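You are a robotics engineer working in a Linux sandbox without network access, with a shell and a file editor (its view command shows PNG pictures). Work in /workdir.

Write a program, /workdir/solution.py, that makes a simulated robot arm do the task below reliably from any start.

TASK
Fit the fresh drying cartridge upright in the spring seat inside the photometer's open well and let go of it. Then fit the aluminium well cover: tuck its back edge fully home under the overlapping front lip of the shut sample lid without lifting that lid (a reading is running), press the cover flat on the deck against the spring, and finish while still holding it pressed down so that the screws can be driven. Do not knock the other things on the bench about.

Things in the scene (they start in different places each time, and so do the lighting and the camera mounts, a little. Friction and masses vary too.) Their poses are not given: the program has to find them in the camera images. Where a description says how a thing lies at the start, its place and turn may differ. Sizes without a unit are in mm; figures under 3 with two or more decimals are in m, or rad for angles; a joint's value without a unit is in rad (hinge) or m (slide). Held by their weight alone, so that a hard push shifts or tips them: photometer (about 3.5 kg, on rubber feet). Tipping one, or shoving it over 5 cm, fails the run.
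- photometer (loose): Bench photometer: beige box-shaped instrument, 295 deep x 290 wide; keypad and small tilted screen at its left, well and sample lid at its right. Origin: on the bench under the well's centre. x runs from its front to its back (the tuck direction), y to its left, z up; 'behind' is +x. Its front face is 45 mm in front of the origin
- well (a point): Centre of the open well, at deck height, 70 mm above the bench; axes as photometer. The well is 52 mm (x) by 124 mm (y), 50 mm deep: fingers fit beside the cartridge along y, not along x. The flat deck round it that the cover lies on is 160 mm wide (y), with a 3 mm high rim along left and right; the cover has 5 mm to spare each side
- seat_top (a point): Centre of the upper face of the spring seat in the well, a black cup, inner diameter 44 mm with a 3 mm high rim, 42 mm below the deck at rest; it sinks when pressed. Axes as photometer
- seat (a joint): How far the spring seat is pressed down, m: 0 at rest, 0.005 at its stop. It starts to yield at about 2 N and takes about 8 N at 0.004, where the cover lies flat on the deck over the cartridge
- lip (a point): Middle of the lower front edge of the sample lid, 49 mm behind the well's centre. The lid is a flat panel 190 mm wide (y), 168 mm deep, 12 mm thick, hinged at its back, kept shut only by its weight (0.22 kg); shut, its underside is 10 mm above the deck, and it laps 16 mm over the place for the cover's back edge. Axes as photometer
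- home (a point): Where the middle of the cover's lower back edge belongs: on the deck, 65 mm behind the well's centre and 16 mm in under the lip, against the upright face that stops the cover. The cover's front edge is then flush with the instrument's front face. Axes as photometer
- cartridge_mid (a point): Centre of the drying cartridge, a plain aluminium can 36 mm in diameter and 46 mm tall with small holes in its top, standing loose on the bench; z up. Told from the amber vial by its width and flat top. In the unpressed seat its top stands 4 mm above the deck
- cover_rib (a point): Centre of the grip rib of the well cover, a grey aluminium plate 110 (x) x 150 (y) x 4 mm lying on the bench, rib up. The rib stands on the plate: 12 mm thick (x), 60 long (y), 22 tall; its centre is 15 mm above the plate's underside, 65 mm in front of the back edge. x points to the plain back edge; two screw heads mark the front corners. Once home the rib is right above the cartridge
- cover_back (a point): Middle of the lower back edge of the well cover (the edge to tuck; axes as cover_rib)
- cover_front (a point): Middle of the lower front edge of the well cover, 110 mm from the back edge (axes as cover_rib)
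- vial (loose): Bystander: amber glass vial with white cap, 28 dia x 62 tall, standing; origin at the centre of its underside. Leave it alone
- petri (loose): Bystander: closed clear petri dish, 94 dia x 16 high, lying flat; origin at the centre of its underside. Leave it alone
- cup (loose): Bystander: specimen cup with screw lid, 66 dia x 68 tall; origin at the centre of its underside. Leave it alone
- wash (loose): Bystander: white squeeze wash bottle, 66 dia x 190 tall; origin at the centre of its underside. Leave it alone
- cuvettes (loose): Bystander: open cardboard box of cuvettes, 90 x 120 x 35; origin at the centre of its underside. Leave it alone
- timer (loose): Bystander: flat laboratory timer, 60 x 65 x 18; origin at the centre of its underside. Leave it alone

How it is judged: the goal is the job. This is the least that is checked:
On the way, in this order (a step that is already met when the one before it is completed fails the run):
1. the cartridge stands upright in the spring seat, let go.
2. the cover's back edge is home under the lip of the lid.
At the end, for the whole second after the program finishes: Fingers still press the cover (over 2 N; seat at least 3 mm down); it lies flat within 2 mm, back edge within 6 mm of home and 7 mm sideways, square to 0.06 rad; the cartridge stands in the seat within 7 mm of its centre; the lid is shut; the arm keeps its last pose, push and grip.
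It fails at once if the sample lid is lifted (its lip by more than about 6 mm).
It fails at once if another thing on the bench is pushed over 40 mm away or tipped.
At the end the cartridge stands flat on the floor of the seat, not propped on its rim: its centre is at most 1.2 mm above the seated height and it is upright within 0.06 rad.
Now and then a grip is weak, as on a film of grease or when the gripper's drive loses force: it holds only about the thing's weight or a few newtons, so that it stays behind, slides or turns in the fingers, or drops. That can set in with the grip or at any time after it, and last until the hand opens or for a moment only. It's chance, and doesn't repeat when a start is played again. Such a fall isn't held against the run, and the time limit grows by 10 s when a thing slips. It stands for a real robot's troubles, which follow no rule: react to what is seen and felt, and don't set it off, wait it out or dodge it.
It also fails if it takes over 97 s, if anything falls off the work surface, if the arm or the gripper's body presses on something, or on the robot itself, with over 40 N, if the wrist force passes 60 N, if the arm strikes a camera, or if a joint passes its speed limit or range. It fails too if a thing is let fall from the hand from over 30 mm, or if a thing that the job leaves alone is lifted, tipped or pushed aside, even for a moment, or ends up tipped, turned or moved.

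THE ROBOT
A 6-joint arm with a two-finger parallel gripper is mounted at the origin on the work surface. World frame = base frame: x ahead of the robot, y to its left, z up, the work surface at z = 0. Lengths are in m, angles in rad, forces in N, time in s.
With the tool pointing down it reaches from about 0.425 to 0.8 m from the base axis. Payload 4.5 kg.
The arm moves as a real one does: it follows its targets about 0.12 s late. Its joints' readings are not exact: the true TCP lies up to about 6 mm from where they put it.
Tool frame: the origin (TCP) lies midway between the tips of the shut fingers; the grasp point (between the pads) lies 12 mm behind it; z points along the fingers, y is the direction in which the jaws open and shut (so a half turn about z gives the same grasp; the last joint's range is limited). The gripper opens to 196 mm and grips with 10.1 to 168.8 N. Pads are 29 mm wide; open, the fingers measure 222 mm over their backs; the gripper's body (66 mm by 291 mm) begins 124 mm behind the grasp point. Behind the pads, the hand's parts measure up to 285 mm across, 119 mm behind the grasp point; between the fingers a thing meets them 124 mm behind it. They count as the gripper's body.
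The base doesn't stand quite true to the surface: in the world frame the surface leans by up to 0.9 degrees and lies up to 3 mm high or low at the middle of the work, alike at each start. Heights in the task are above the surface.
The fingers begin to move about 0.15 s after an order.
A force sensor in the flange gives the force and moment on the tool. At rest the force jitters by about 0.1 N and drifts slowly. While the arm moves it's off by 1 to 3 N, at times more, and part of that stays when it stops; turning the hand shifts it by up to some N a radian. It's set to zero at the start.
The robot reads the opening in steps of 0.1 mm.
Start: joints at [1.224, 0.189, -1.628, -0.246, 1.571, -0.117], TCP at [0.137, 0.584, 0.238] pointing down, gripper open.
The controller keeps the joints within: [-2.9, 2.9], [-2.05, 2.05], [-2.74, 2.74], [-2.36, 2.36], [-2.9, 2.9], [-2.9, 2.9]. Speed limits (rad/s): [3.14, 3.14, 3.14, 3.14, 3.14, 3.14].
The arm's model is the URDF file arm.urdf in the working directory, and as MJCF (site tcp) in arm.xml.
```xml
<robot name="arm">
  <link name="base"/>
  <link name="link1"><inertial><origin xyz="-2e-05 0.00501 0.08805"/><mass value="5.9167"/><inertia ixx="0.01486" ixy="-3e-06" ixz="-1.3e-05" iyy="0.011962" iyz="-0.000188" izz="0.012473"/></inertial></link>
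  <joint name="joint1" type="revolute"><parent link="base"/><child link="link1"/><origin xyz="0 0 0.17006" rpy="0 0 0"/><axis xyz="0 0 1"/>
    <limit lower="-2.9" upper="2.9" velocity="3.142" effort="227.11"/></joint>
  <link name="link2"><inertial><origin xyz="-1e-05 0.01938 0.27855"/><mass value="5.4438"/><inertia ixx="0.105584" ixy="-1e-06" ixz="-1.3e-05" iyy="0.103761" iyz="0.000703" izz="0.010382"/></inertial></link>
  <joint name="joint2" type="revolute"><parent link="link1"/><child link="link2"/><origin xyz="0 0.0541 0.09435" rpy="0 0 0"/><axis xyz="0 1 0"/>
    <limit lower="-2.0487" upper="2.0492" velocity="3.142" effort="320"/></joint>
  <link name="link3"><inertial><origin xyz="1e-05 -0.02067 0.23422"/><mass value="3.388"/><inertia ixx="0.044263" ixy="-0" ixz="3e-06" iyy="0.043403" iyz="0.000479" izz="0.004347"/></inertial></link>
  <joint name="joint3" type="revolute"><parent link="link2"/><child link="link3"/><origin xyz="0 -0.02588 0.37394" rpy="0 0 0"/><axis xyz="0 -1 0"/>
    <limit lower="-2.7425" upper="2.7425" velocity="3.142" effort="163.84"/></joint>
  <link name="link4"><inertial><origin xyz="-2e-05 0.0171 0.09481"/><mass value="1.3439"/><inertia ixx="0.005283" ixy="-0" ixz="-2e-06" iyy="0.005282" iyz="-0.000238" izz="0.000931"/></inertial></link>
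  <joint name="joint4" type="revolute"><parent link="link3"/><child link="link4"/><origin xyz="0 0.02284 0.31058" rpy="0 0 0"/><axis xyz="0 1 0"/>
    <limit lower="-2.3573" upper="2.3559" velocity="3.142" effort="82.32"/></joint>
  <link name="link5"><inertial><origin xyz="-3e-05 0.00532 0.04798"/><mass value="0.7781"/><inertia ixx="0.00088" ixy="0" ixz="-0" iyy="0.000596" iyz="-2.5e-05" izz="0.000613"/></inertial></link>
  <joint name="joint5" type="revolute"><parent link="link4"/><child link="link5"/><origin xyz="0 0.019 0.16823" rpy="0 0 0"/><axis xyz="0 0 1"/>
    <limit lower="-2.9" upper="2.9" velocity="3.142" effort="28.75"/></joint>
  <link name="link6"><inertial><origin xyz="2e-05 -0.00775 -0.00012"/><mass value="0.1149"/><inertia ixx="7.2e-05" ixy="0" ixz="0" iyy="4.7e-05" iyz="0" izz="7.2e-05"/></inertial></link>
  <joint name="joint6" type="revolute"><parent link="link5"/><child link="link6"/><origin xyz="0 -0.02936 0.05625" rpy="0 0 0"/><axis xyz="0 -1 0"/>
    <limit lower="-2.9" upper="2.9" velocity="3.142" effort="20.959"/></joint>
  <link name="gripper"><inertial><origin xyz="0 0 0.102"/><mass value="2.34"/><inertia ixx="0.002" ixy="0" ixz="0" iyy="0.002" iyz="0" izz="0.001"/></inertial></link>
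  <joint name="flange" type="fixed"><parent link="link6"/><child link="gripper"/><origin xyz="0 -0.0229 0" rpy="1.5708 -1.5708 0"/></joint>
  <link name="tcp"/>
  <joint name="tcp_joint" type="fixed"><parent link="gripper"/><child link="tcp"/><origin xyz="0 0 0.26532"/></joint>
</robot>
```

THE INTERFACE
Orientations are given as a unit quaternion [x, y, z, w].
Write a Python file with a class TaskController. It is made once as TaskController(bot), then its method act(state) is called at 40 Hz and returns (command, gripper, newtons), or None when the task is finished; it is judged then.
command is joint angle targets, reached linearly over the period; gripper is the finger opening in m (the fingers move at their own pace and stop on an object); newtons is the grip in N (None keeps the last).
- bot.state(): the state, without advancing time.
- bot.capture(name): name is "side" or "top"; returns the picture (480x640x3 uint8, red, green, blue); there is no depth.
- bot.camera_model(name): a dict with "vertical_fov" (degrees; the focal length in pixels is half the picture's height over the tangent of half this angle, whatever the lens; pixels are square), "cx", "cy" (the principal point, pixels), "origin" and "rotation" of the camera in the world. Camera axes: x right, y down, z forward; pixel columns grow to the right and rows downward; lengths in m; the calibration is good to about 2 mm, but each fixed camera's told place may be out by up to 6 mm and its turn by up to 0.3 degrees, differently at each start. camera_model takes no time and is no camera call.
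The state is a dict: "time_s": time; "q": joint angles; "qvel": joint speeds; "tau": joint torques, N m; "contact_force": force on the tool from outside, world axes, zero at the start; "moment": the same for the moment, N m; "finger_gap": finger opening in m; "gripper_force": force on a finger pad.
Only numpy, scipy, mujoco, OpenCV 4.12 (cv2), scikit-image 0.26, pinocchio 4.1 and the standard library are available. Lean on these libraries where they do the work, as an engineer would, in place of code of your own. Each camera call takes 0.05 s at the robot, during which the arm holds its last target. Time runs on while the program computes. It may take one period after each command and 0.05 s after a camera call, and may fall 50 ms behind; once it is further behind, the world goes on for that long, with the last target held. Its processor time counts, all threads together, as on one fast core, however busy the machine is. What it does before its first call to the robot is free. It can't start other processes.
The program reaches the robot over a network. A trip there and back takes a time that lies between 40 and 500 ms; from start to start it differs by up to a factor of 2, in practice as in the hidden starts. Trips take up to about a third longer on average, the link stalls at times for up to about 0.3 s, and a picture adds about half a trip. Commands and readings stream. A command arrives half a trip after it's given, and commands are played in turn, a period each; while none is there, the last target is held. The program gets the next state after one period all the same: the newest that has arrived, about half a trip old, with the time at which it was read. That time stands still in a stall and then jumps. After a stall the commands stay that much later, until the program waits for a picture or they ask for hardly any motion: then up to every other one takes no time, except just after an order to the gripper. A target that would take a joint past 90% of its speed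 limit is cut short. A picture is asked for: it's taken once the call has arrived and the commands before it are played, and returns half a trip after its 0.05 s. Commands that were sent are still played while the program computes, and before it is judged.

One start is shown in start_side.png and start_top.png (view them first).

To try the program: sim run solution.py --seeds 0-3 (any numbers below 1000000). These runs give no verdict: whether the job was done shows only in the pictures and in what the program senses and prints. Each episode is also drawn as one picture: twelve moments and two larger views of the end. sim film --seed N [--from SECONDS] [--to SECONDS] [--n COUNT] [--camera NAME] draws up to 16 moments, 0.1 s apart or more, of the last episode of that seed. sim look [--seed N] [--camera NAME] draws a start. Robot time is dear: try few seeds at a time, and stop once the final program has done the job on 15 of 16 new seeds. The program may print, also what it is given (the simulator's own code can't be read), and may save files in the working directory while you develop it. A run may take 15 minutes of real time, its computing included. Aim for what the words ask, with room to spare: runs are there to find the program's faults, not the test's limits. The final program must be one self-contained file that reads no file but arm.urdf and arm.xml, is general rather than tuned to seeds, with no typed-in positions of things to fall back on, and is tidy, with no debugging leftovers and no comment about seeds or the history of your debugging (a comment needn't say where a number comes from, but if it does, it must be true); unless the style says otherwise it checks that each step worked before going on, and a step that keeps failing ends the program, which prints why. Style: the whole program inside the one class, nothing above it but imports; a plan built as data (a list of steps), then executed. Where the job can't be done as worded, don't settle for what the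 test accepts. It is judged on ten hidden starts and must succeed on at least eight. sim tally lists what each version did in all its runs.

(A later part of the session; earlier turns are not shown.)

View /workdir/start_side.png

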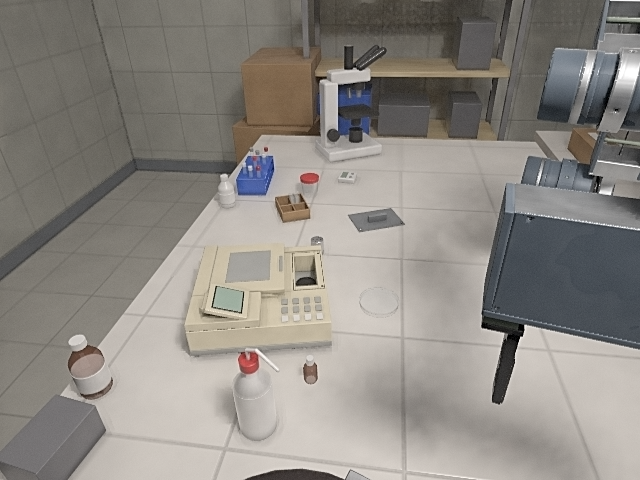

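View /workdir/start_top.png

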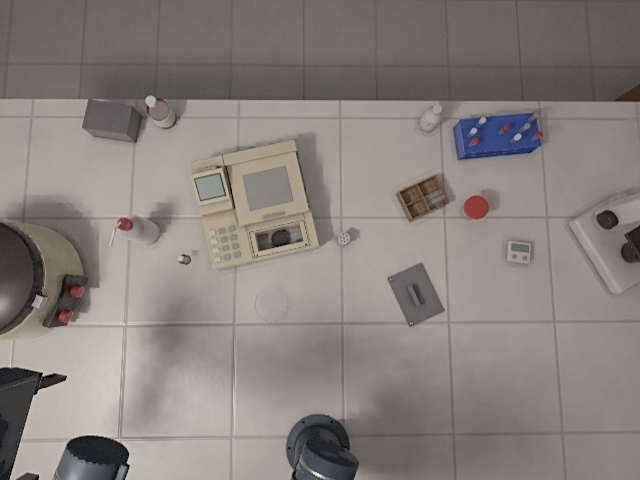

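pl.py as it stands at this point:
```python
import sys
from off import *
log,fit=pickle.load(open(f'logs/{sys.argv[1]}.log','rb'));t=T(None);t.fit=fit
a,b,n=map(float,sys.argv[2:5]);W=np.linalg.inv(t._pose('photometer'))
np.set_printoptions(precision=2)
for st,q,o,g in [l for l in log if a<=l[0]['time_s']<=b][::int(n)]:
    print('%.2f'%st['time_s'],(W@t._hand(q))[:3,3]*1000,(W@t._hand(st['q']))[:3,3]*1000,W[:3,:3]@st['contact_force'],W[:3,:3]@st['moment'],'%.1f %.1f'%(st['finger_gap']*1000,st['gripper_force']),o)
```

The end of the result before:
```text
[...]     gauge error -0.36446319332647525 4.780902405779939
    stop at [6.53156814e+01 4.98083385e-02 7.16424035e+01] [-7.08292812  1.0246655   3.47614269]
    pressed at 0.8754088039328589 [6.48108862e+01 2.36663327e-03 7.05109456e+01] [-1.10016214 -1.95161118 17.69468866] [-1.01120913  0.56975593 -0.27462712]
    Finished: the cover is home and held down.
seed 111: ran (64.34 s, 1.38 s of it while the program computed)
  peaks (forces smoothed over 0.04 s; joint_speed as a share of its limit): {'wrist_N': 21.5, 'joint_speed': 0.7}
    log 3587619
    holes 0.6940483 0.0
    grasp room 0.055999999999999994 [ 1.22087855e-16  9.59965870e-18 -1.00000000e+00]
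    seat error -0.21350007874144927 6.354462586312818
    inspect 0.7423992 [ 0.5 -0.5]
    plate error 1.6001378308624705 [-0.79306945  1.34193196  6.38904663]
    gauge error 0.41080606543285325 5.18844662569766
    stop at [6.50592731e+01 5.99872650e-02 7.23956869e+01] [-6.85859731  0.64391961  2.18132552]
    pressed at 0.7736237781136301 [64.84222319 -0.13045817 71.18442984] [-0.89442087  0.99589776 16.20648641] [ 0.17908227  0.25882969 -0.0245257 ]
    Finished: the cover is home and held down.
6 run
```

```bash
cd /workdir; echo 106; python pl.py 4056090 8 24 12 | cut -c1-125; echo 107; python pl.py 8157709 8 33 14 | cut -c1-125; echo 110; python pl.py 5750972 56 70 10 | cut -c1-125
```

```text
106
8.00 [ -96.03 -274.95   61.05] [ -95.76 -275.42  115.71] [-1.03 -0.04  0.52] [-0.03 -0.01 -0.01] 54.0 0.0 0.054
8.28 [ -96.01 -274.95   28.07] [ -95.9  -275.21   81.4 ] [-0.3   0.83  0.42] [-0.02 -0.03 -0.01] 54.0 0.0 0.054
8.58 [ -96.01 -274.95   21.36] [ -96.22 -275.05   40.55] [-0.44 -1.88 -1.25] [-0.04 -0.01 -0.02] 54.0 0.0 0.054
8.92 [ -96.01 -274.95   21.36] [ -96.08 -275.     21.99] [-0.97 -0.29  0.07] [-0.03 -0.02 -0.02] 54.0 0.0 0.0
9.20 [ -96.01 -274.95   21.36] [ -95.89 -275.02   21.55] [-0.56 -0.14  0.38] [-0.04 -0.03 -0.01] 43.5 0.0 0.0
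9.52 [ -96.01 -274.95   21.62] [ -95.93 -275.02   21.48] [-0.79 -0.31  1.64] [-0.01  0.05 -0.02] 35.4 13.6 0.0
9.82 [ -96.02 -274.95   33.64] [ -95.93 -275.02   21.45] [-0.53 -0.26  1.78] [-0.05 -0.04 -0.02] 35.4 13.5 0.0
10.12 [ -96.03 -274.94   65.87] [ -96.9  -274.46   26.24] [ 0.32 -0.67 -1.56] [-0.03 -0.03 -0.01] 35.4 13.5 0.0
10.38 [ -96.05 -274.93  102.67] [ -96.12 -274.8    48.32] [-0.46 -1.76 -1.12] [-0.01 -0.03 -0.02] 35.4 13.5 0.0
10.69 [ -96.06 -274.93  123.78] [ -95.86 -274.79   87.42] [-0.03 -0.31 -0.75] [-0.01 -0.01 -0.02] 35.4 13.5 0.0
11.02 [ -96.06 -274.93  126.45] [ -95.79 -274.69  118.62] [-0.46 -0.34 -0.42] [-0.01 -0.01 -0.02] 35.4 13.5 0.0
11.32 [ -95.45 -274.01  126.45] [ -96.04 -274.66  126.13] [-0.49 -0.25 -1.07] [-0.   -0.   -0.01] 35.4 13.5 0.0
11.62 [ -86.37 -260.01  126.37] [ -96.06 -274.86  126.36] [-0.7  -0.28 -1.24] [-0.01 -0.01 -0.01] 35.4 13.5 0.0
11.90 [ -64.74 -222.42  126.04] [ -91.35 -268.45  127.43] [-1.39 -0.3  -0.84] [-0.09  0.05 -0.01] 35.4 13.5 0.0
12.16 [ -37.85 -163.4   125.22] [ -78.22 -247.33  127.3 ] [-0.16 -1.49 -0.67] [-0.1   0.01 -0.01] 35.4 13.5 0.0
12.52 [-16.14 -95.85 123.9 ] [ -50.83 -194.9   126.72] [ 1.15 -2.79  0.32] [-0.19  0.03  0.05] 35.4 13.5 0.0
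12.82 [ -4.43 -38.7  122.52] [ -26.24 -131.95  125.7 ] [ 1.93 -1.33 -0.26] [-0.02 -0.07  0.05] 35.4 13.5 0.0
13.10 [ -0.35  -6.82 121.65] [ -9.91 -70.51 124.35] [ 4.08 -1.23 -1.39] [ 0.02 -0.09  0.07] 35.4 13.5 0.0
13.42 [  0.31   0.08 121.45] [ -1.69 -21.11 123.06] [3.   0.17 0.52] [ 0.05 -0.08  0.07] 35.4 13.5 0.0
13.70 [  0.31   0.08 121.45] [  0.32  -2.64 122.47] [ 3.05 -1.59 -0.62] [ 0.01 -0.07  0.07] 35.4 13.5 0.0
14.01 [  0.31   0.08 121.45] [  0.35  -0.2  121.64] [ 3.33 -2.66 -0.8 ] [-0.06 -0.05  0.09] 35.4 13.5 0.0
14.30 [  0.31   0.08 113.23] [  0.32   0.01 121.47] [ 3.45 -3.2  -1.03] [-0.04 -0.07  0.07] 35.4 13.5 0.0
14.61 [ 0.33  0.08 93.55] [  0.82   0.06 118.63] [ 3.18 -3.03  0.86] [-0.08 -0.06  0.07] 35.4 13.5 0.0
14.88 [ 0.33  0.08 89.42] [  0.27   0.08 101.24] [ 3.62 -2.59  0.55] [-0.06 -0.06  0.05] 35.4 13.5 0.0
15.22 [ 0.33  0.08 89.42] [ 0.29  0.08 89.68] [ 3.7  -2.47 -0.57] [-0.05 -0.06  0.08] 35.4 13.5 0.0
15.47 [ 0.33  0.08 89.1 ] [ 0.42  0.08 89.57] [ 3.34 -2.24 -0.13] [-0.06 -0.06  0.08] 35.4 13.5 0.0
15.80 [ 0.33  0.08 87.14] [ 0.35  0.08 89.44] [ 3.52 -2.41 -0.43] [-0.06 -0.06  0.07] 35.4 13.5 0.0
16.12 [ 0.33  0.08 85.18] [ 0.32  0.07 87.69] [ 3.96 -2.22 -0.43] [-0.05 -0.06  0.07] 35.4 13.5 0.0
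16.42 [ 0.33  0.08 83.23] [ 0.33  0.04 85.75] [ 3.97 -2.72 -0.71] [-0.08 -0.07  0.08] 35.4 13.5 0.0
16.71 [ 0.33  0.08 81.27] [ 0.33  0.11 83.85] [ 3.37 -2.21 -0.16] [-0.06 -0.06  0.08] 35.4 13.5 0.0
17.02 [ 0.34  0.08 79.31] [ 0.33  0.09 81.84] [ 3.31 -2.09 -0.3 ] [-0.06 -0.05  0.07] 35.4 13.5 0.0
17.31 [ 0.34  0.08 77.36] [ 0.34  0.07 79.94] [ 3.23 -1.96 -0.19] [-0.06 -0.06  0.08] 35.4 13.5 0.0
17.61 [ 0.34  0.08 75.4 ] [ 0.34  0.05 77.99] [ 3.66 -2.23  0.06] [-0.05 -0.08  0.07] 35.4 13.5 0.0
17.91 [ 0.34  0.08 73.44] [ 0.33  0.11 76.03] [ 3.44 -2.5  -0.53] [-0.05 -0.06  0.09] 35.4 13.5 0.0
18.17 [ 0.34  0.08 71.49] [ 0.35  0.09 74.51] [ 3.37 -2.41 -0.22] [-0.05 -0.05  0.09] 35.4 13.5 0.0
18.51 [ 0.34  0.08 69.53] [ 0.34  0.07 72.27] [ 3.4  -2.27 -0.69] [-0.04 -0.06  0.06] 35.4 13.5 0.0
18.82 [ 0.34  0.08 67.57] [ 0.34  0.05 70.26] [ 3.13 -2.45 -0.  ] [-0.06 -0.06  0.08] 35.4 13.5 0.0
19.10 [ 0.34  0.08 65.61] [ 0.34  0.1  68.42] [ 3.67 -2.41  0.06] [-0.06 -0.05  0.07] 35.4 13.5 0.0
19.42 [ 0.34  0.08 63.66] [ 0.3   0.09 66.51] [ 3.63 -2.35 -0.48] [-0.06 -0.06  0.06] 35.4 13.5 0.0
19.71 [ 0.34  0.08 61.7 ] [ 0.35  0.08 65.16] [ 3.27 -2.4  -0.06] [-0.07 -0.06  0.08] 35.4 13.5 0.0
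20.00 [ 0.35  0.08 59.74] [ 0.34  0.1  63.25] [ 3.15 -2.2  -0.23] [-0.05 -0.05  0.07] 35.4 13.5 0.0
20.30 [ 0.35  0.08 57.79] [ 0.35  0.08 61.29] [ 3.79 -2.58 -0.59] [-0.06 -0.06  0.07] 35.4 13.5 0.0
20.62 [ 0.35  0.08 55.83] [ 0.34  0.14 59.23] [ 3.21 -2.29 -0.87] [-0.06 -0.06  0.07] 35.4 13.5 0.0
20.91 [ 0.35  0.08 53.87] [ 0.35  0.12 57.32] [ 3.37 -2.54 -0.8 ] [-0.05 -0.06  0.07] 35.4 13.5 0.0
21.19 [ 0.35  0.08 51.91] [ 0.35  0.1  55.48] [ 3.6  -2.03 -0.7 ] [-0.06 -0.07  0.07] 35.4 13.5 0.0
21.52 [ 0.35  0.08 49.96] [ 0.35  0.08 53.36] [ 3.4  -2.   -0.59] [-0.06 -0.07  0.08] 35.4 13.5 0.0
21.82 [ 0.35  0.08 48.  ] [ 0.35  0.14 51.4 ] [ 3.54 -1.6  -0.27] [-0.06 -0.06  0.06] 35.4 13.5 0.0
22.11 [ 0.35  0.08 46.04] [ 0.42  0.12 49.57] [ 2.54 -2.24  1.42] [-0.03  0.09  0.06] 35.4 13.5 0.0
22.38 [ 0.35  0.08 45.39] [ 0.6   0.1  48.03] [ 3.69 -2.41  1.82] [ 0.02 -0.09  0.07] 35.4 13.5 0.0
22.72 [ 0.35  0.08 45.39] [ 0.37  0.11 45.62] [ 3.4  -2.91  1.6 ] [-0.08 -0.1   0.07] 35.4 13.5 0.0
23.02 [ 0.35  0.08 45.26] [ 0.35  0.11 45.4 ] [ 3.41 -2.05  2.  ] [-0.09 -0.03  0.07] 35.4 13.5 0.0
23.31 [ 0.35  0.08 45.13] [ 0.36  0.11 45.4 ] [ 3.17 -2.52  2.06] [-0.08  0.01  0.07] 35.4 13.5 0.052
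23.62 [ 0.35  0.08 45.13] [ 0.3   0.11 45.07] [ 3.48 -2.54  0.32] [-0.06 -0.07  0.07] 37.9 0.0 0.052
23.91 [ 0.35  0.08 53.03] [ 0.16  0.11 44.87] [ 3.88 -2.33  0.22] [-0.06 -0.05  0.08] 52.0 0.0 0.052
107
8.02 [-195.26  -96.73   57.24] [-195.1   -97.07  108.76] [0.9  0.56 0.98] [-0.04 -0.03  0.07] 54.0 0.0 0.054
8.36 [-195.25  -96.74   24.  ] [-195.09  -97.08   63.18] [ 0.73  0.37 -1.13] [-0.04 -0.01  0.06] 54.0 0.0 0.054
8.72 [-195.24  -96.74   21.16] [-195.45  -96.86   26.09] [0.9  0.44 0.47] [-0.07 -0.03  0.07] 54.0 0.0 0.0
9.05 [-195.24  -96.74   21.16] [-195.15  -96.86   21.39] [1.4  0.99 0.24] [-0.06 -0.02  0.08] 54.0 0.0 0.0
9.41 [-195.24  -96.74   21.17] [-195.15  -96.81   21.28] [1.47 0.73 0.66] [-0.06 -0.03  0.08] 35.5 6.7 0.0
9.77 [-195.25  -96.74   31.57] [-195.17  -96.79   21.22] [1.47 0.73 0.76] [-0.06 -0.07  0.08] 35.5 3.9 0.0
10.10 [-195.26  -96.72   68.8 ] [-195.66  -96.39   29.81] [ 1.46  0.78 -1.84] [-0.03  0.02  0.09] 35.5 3.9 0.0
10.46 [-195.27  -96.71  109.66] [-195.26  -96.51   64.69] [ 0.16  1.08 -1.19] [-0.01  0.02  0.07] 0.9 0.0 0.0
10.82 [-195.28  -96.7   125.83] [-195.05  -96.43  107.04] [1.44 1.12 0.77] [-0.02 -0.    0.07] 0.4 0.0 0.0
11.12 [-195.2   -96.61  126.12] [-195.13  -96.37  124.49] [ 0.69  0.89 -0.15] [-0.01  0.02  0.1 ] 0.4 0.0 0.0
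11.49 [-167.21  -60.79  133.29] [-195.28  -96.6   126.01] [ 1.06  0.24 -1.11] [-0.06  0.07  0.09] 0.4 0.0 0.0
11.86 [-98.23 104.06 158.86] [-172.8   -69.03  132.37] [ 0.12 -2.61 -1.24] [-0.27  0.12  0.06] 0.4 0.0 0.0
12.22 [-128.63  384.66  192.32] [-103.5    78.36  156.26] [ 2.42 -2.09 -1.96] [-0.32 -0.18  0.06] 0.4 0.0 0.0
12.53 [-283.18  591.43  217.51] [-107.04  324.4   186.5 ] [ 4.53 -1.66  0.59] [ 0.12 -0.37  0.02] 0.4 0.0 0.0
12.90 [-372.47  651.82  226.93] [-255.48  567.45  215.04] [-0.76  3.01  1.56] [0.39 0.14 0.05] 0.4 0.0 0.0
13.24 [-376.13  653.81  227.28] [-363.98  647.15  226.8 ] [-2.32  1.89  0.84] [0.16 0.3  0.05] 0.4 0.0 0.0
14.63 [-337.86  631.25  223.49] [-376.06  653.77  227.28] [0.73 0.05 0.01] [-0.01  0.01  0.04] 0.4 0.0 0.054
14.99 [-189.98  492.48  204.91] [-337.49  630.98  222.82] [-1.92  3.24  0.2 ] [0.26 0.3  0.02] 52.0 0.0 0.054
15.33 [-90.98 219.1  173.38] [-206.55  514.28  207.11] [ 0.02  4.13 -0.7 ] [ 0.45 -0.    0.02] 54.0 0.0 0.054
15.69 [-137.69   -9.34  142.26] [-92.67 245.34 176.3 ] [3.29 1.45 0.19] [-0.08 -0.43  0.02] 54.0 0.0 0.054
16.02 [-191.71  -91.02  127.18] [-122.83   22.86  147.22] [ 0.65 -4.29 -0.12] [-0.36 -0.09  0.07] 54.0 0.0 0.054
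16.37 [-196.08  -96.07  124.82] [-184.67  -82.45  128.67] [-2.78 -0.99  0.44] [-0.26  0.15  0.06] 54.0 0.0 0.054
16.73 [-196.07  -96.08   96.81] [-195.68  -96.03  125.62] [0.86 0.98 1.12] [-0.03  0.    0.07] 54.0 0.0 0.054
17.07 [-196.05  -96.1    47.23] [-195.68  -96.23  102.63] [0.75 0.57 2.01] [-0.05 -0.03  0.05] 54.0 0.0 0.054
17.43 [-196.04  -96.11   21.92] [-195.9   -96.34   52.85] [0.34 0.27 0.26] [-0.07 -0.03  0.05] 54.0 0.0 0.054
17.77 [-196.04  -96.11   21.16] [-196.24  -96.25   23.75] [ 1.2  -0.01 -0.88] [-0.04 -0.02  0.03] 54.0 0.0 0.0
18.14 [-196.04  -96.11   21.16] [-195.99  -96.31   21.34] [0.72 0.4  0.18] [-0.02 -0.04  0.04] 43.5 0.0 0.0
18.49 [-196.04  -96.11   22.02] [-195.92  -96.23   21.32] [0.08 0.02 2.62] [-0.14  0.17  0.04] 35.5 15.0 0.0
18.81 [-196.05  -96.1    42.34] [-196.23  -95.98   21.32] [ 1.83 -0.25  1.11] [-0.13 -0.17  0.03] 35.5 15.0 0.0
19.19 [-196.07  -96.09   84.82] [-196.42  -95.74   39.58] [ 1.81 -0.16 -2.96] [-0.   -0.    0.03] 35.5 15.0 0.0
19.52 [-196.08  -96.07  118.91] [-196.23  -95.68   77.01] [ 0.58  1.35 -1.32] [-0.01 -0.01  0.03] 35.5 15.0 0.0
19.89 [-196.08  -96.07  126.1 ] [-195.85  -95.76  112.48] [ 0.82  0.11 -0.14] [ 0.   -0.01  0.04] 35.5 15.0 0.0
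20.24 [-194.65  -95.78  126.31] [-195.94  -95.94  124.41] [ 1.21 -0.02 -0.45] [-0.01 -0.01  0.06] 35.5 15.0 0.0
20.57 [-167.98  -89.44  129.57] [-195.64  -96.2   126.45] [ 0.01  0.53 -0.63] [-0.03  0.05  0.03] 35.5 15.0 0.0
20.93 [-106.55  -67.28  132.35] [-175.32  -91.89  129.35] [-1.16  2.11  0.56] [-0.06  0.07  0.  ] 35.5 15.0 0.0
21.29 [-40.83 -30.38 128.05] [-115.97  -72.07  133.02] [-1.79 -2.19 -1.35] [-0.06 -0.03 -0.07] 35.5 15.0 0.0
21.63 [ -5.03  -3.26 122.21] [-50.41 -37.41 129.86] [-2.07 -0.09  0.01] [ 0.   -0.13 -0.1 ] 35.5 15.0 0.0
21.98 [ -0.29   0.78 121.23] [ -8.83  -6.9  123.51] [-2.54 -0.38 -2.62] [ 0.07 -0.17 -0.1 ] 35.5 9.0 0.0
22.30 [ -0.29   0.78 121.23] [ -0.47   0.32 121.56] [-3.06  0.14 -0.82] [-0.   -0.09 -0.11] 35.5 8.8 0.0
22.69 [ -0.29   0.78 117.91] [ -0.31   0.69 121.27] [-2.95 -0.05 -0.63] [-0.03 -0.07 -0.11] 35.5 8.8 0.0
23.02 [-0.28  0.77 94.99] [  0.17   0.66 119.48] [-2.95  0.22  0.99] [-0.03 -0.06 -0.1 ] 35.5 8.8 0.0
23.39 [-0.28  0.77 89.24] [-0.42  0.81 96.82] [-2.23 -0.31 -1.36] [-0.03 -0.03 -0.11] 35.5 8.8 0.0
23.74 [-0.28  0.77 89.24] [-0.19  0.75 89.39] [-2.64  0.22 -0.61] [-0.05 -0.05 -0.11] 35.5 8.8 0.0
24.09 [-0.28  0.77 87.77] [-0.24  0.77 89.3 ] [-2.51  0.24 -0.29] [-0.04 -0.06 -0.08] 35.5 8.8 0.0
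24.43 [-0.27  0.76 85.49] [-0.27  0.77 88.09] [-2.65  0.25 -0.41] [-0.04 -0.04 -0.12] 35.5 8.8 0.0
24.79 [-0.27  0.76 83.21] [-0.28  0.75 85.78] [-2.49  0.34 -0.77] [-0.03 -0.05 -0.12] 35.5 8.8 0.0
25.12 [-0.27  0.76 80.93] [-0.27  0.8  83.62] [-2.81  0.55 -0.55] [-0.04 -0.06 -0.12] 35.5 8.8 0.0
25.49 [-0.27  0.76 78.65] [-0.27  0.78 81.23] [-2.6   0.35 -0.34] [-0.04 -0.04 -0.11] 35.5 8.8 0.0
25.83 [-0.27  0.76 76.37] [-0.27  0.76 79.  ] [-2.85  0.14 -0.58] [-0.04 -0.04 -0.09] 35.5 8.8 0.0
26.19 [-0.27  0.76 74.08] [-0.27  0.75 76.67] [-2.84  0.32 -0.52] [-0.04 -0.05 -0.09] 35.5 8.8 0.0
26.51 [-0.27  0.76 71.8 ] [-0.26  0.79 74.6 ] [-2.48  0.21 -0.58] [-0.04 -0.06 -0.11] 35.5 8.8 0.0
26.88 [-0.27  0.76 69.52] [-0.27  0.77 72.16] [-2.57  0.44 -0.56] [-0.04 -0.04 -0.12] 35.5 8.8 0.0
27.23 [-0.27  0.76 67.24] [-0.27  0.75 69.94] [-2.28  0.65 -0.11] [-0.05 -0.04 -0.11] 35.5 8.8 0.0
27.56 [-0.26  0.76 64.96] [-0.26  0.79 67.76] [-2.77 -0.15 -0.8 ] [-0.05 -0.04 -0.11] 35.5 8.8 0.0
27.93 [-0.26  0.76 62.68] [-0.26  0.78 65.32] [-2.62  0.05 -0.76] [-0.02 -0.06 -0.12] 35.5 8.8 0.0
28.29 [-0.26  0.76 60.4 ] [-0.26  0.76 62.98] [-2.44  0.07 -0.68] [-0.03 -0.06 -0.1 ] 35.5 8.8 0.0
28.64 [-0.26  0.76 58.12] [-0.27  0.73 60.7 ] [-2.83 -0.04 -0.63] [-0.03 -0.04 -0.1 ] 35.5 8.8 0.0
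28.96 [-0.26  0.76 55.84] [-0.26  0.79 58.64] [-2.6   0.04 -0.39] [-0.04 -0.04 -0.11] 35.5 8.8 0.0
29.34 [-0.26  0.76 53.56] [-0.26  0.77 56.14] [-2.71  0.22 -0.41] [-0.04 -0.05 -0.11] 35.5 8.8 0.0
29.69 [-0.26  0.76 51.28] [-0.26  0.75 53.86] [-2.83  0.42 -0.44] [-0.05 -0.05 -0.12] 35.5 8.8 0.0
30.02 [-0.26  0.76 49.  ] [-0.26  0.75 51.69] [-2.63  0.31 -0.26] [-0.03 -0.05 -0.13] 35.5 8.8 0.0
30.39 [-0.26  0.76 46.72] [-0.06  0.76 49.51] [-2.5   0.44  1.42] [ 0.04 -0.05 -0.09] 35.5 8.8 0.0
30.73 [-0.25  0.75 45.25] [-0.21  0.77 47.17] [-2.54 -0.05  1.12] [-0.08 -0.06 -0.11] 35.5 8.8 0.0
31.07 [-0.25  0.75 45.24] [-0.27  0.77 45.29] [-2.9   0.1   1.28] [-0.1  -0.05 -0.11] 35.5 8.8 0.0
31.44 [-0.26  0.76 44.84] [-0.25  0.77 45.23] [-2.99  0.31  1.49] [-0.05 -0.01 -0.1 ] 35.5 8.8 0.052
31.78 [-0.26  0.76 44.84] [-0.32  0.78 44.77] [-2.83  0.19  0.26] [-0.04 -0.06 -0.1 ] 40.3 0.0 0.052
32.14 [-0.26  0.76 60.01] [-0.37  0.8  44.7 ] [-2.82  0.24  0.51] [-0.04 -0.05 -0.12] 52.0 0.0 0.052
32.48 [ -0.29   0.77 108.15] [-0.86  1.04 56.21] [-2.41 -0.03 -1.84] [-0.01 -0.1  -0.09] 52.0 0.0 0.052
32.84 [ -0.3    0.78 126.22] [ -0.04   1.27 103.68] [-2.41 -0.33 -0.37] [ 0.01 -0.09 -0.1 ] 52.0 0.0 0.052
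110
56.02 [ 1.51 -0.   81.32] [ 0.61  0.01 81.19] [-10.61   6.4    0.24] [-0.2   0.19 -0.37] 11.8 41.8 0.0
56.33 [ 1.51 -0.   81.32] [ 0.8   0.05 81.06] [-14.73   7.14   2.17] [-0.    1.26 -0.57] 11.8 42.7 0.0
56.56 [ 1.51 -0.   81.32] [ 0.84  0.06 80.92] [-15.2    7.26   2.34] [-0.07  1.41 -0.6 ] 11.8 43.0 0.0
56.79 [ 1.18 -0.   81.32] [ 0.86  0.06 80.92] [-15.53   7.51   2.48] [-0.04  1.5  -0.62] 11.8 43.0 0.0
57.07 [-0.06  0.   81.32] [ 0.86  0.06 80.92] [-15.6    7.53   2.18] [-0.05  1.5  -0.59] 11.8 43.0 0.0
57.32 [-0.06 -0.   81.29] [ 0.44 -0.03 80.6 ] [-8.45  6.1  -1.08] [-0.27 -0.48 -0.23] 11.8 42.3 0.0
57.58 [-0.12 -0.   80.55] [ 0.06 -0.06 81.07] [-7.9   5.85 -1.03] [-0.24 -0.55 -0.23] 11.8 42.3 0.0
57.82 [-0.27 -0.   78.65] [ 0.01 -0.07 81.09] [-7.9   6.19 -1.18] [-0.25 -0.53 -0.23] 11.8 42.3 0.0
58.04 [-0.45 -0.   76.45] [ 0.   -0.5  80.08] [-7.68  6.   -1.46] [-0.25 -0.5  -0.22] 11.8 42.3 0.0
58.27 [-0.56 -0.   75.08] [ 0.07 -0.27 78.6 ] [-8.14  5.83  0.61] [-0.32 -0.4  -0.23] 11.8 42.6 0.0
58.56 [-0.58 -0.   74.82] [-0.07 -0.11 76.41] [-7.83  4.89  3.98] [-0.49 -0.37 -0.24] 11.8 43.1 0.0
58.82 [-0.58 -0.   74.64] [-0.28 -0.1  75.28] [-8.26  4.86  4.99] [-0.61 -0.26 -0.24] 11.8 43.4 0.0
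59.06 [-0.58 -0.   74.47] [-0.33 -0.09 75.09] [-8.01  4.32  4.91] [-0.64 -0.36 -0.22] 11.8 43.5 0.0
59.32 [-0.58 -0.   74.29] [-0.36 -0.06 75.05] [-7.24  4.76  4.64] [-0.61 -0.41 -0.23] 11.8 43.5 0.0
59.57 [-0.58 -0.   74.12] [-0.36 -0.06 75.02] [-7.24  4.32  4.75] [-0.63 -0.42 -0.22] 11.8 43.5 0.0
59.82 [-0.58 -0.   73.94] [-0.36 -0.06 74.77] [-7.62  4.43  5.46] [-0.59 -0.4  -0.23] 11.8 43.6 0.0
60.03 [-0.58 -0.   73.77] [-0.35 -0.06 74.64] [-7.91  4.84  5.7 ] [-0.59 -0.35 -0.21] 11.8 43.6 0.0
60.32 [-0.58 -0.   73.59] [-0.34 -0.05 74.46] [-8.38  4.77  6.84] [-0.63 -0.15 -0.24] 11.8 43.7 0.0
60.52 [-0.58 -0.   73.42] [-0.32 -0.05 74.41] [-9.65  4.16  8.61] [-0.83  0.2  -0.25] 11.8 44.0 0.0
60.82 [-0.59 -0.   73.28] [-0.27 -0.02 74.37] [-11.23   3.95  10.65] [-0.99  0.72 -0.28] 11.8 44.6 0.0
61.07 [-0.61 -0.   73.22] [-0.2   0.   74.36] [-12.88   3.68  12.55] [-1.03  1.16 -0.28] 11.8 44.9 0.0
61.32 [-0.65 -0.   73.19] [-0.18  0.01 74.35] [-13.46   3.38  14.01] [-1.1   1.44 -0.26] 11.8 45.0 0.0
61.58 [-0.7  -0.   73.16] [-0.17  0.01 74.35] [-13.92   3.76  14.72] [-1.11  1.61 -0.26] 11.8 45.0 0.0
61.82 [-0.76 -0.   73.15] [-0.17  0.01 74.34] [-14.53   3.61  15.78] [-1.15  1.73 -0.27] 11.8 45.2 0.0
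62.01 [-0.82 -0.   73.14] [-0.17  0.01 74.34] [-15.07   3.46  16.45] [-1.16  1.85 -0.26] 11.8 45.3 0.0
62.32 [-0.89  0.   73.14] [-0.17  0.01 74.33] [-15.58   3.16  17.54] [-1.19  2.01 -0.25] 11.8 45.3 0.0
62.55 [-0.96  0.   73.16] [-0.17  0.01 74.32] [-15.66   3.16  18.28] [-1.23  2.1  -0.26] 11.8 45.5 0.0
62.82 [-1.04  0.   73.18] [-0.17  0.01 74.32] [-15.85   2.97  19.59] [-1.23  2.18 -0.26] 11.8 45.5 0.0
63.08 [-1.12  0.   73.21] [-0.17  0.01 74.31] [-15.94   3.06  20.53] [-1.24  2.24 -0.25] 11.9 45.6 0.0
63.29 [-1.2   0.   73.25] [-0.17  0.01 74.31] [-15.91   3.15  21.24] [-1.26  2.28 -0.27] 11.9 45.7 0.0
63.57 [-1.29  0.   73.3 ] [-0.17  0.01 74.31] [-16.02   3.18  22.04] [-1.27  2.28 -0.26] 11.9 45.9 0.0
63.81 [-1.37  0.   73.35] [-0.17  0.01 74.3 ] [-15.83   2.77  22.44] [-1.3   2.21 -0.25] 11.9 45.8 0.0
64.07 [-1.41  0.   73.38] [-0.19  0.01 74.32] [-12.26   3.46  19.06] [-1.14  1.29 -0.26] 11.8 45.2 0.0
64.27 [-1.43  0.   73.4 ] [-0.19  0.01 74.32] [-10.88   3.7   17.54] [-1.07  0.88 -0.27] 11.8 45.0 0.0
64.56 [-1.43  0.   73.4 ] [-0.2   0.01 74.33] [-10.25   4.08  16.52] [-1.02  0.6  -0.27] 11.8 44.9 0.0
64.76 [-1.43 -0.   73.39] [-0.2   0.01 74.33] [-9.64  4.26 16.59] [-1.01  0.57 -0.27] 11.8 44.9 0.0
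```

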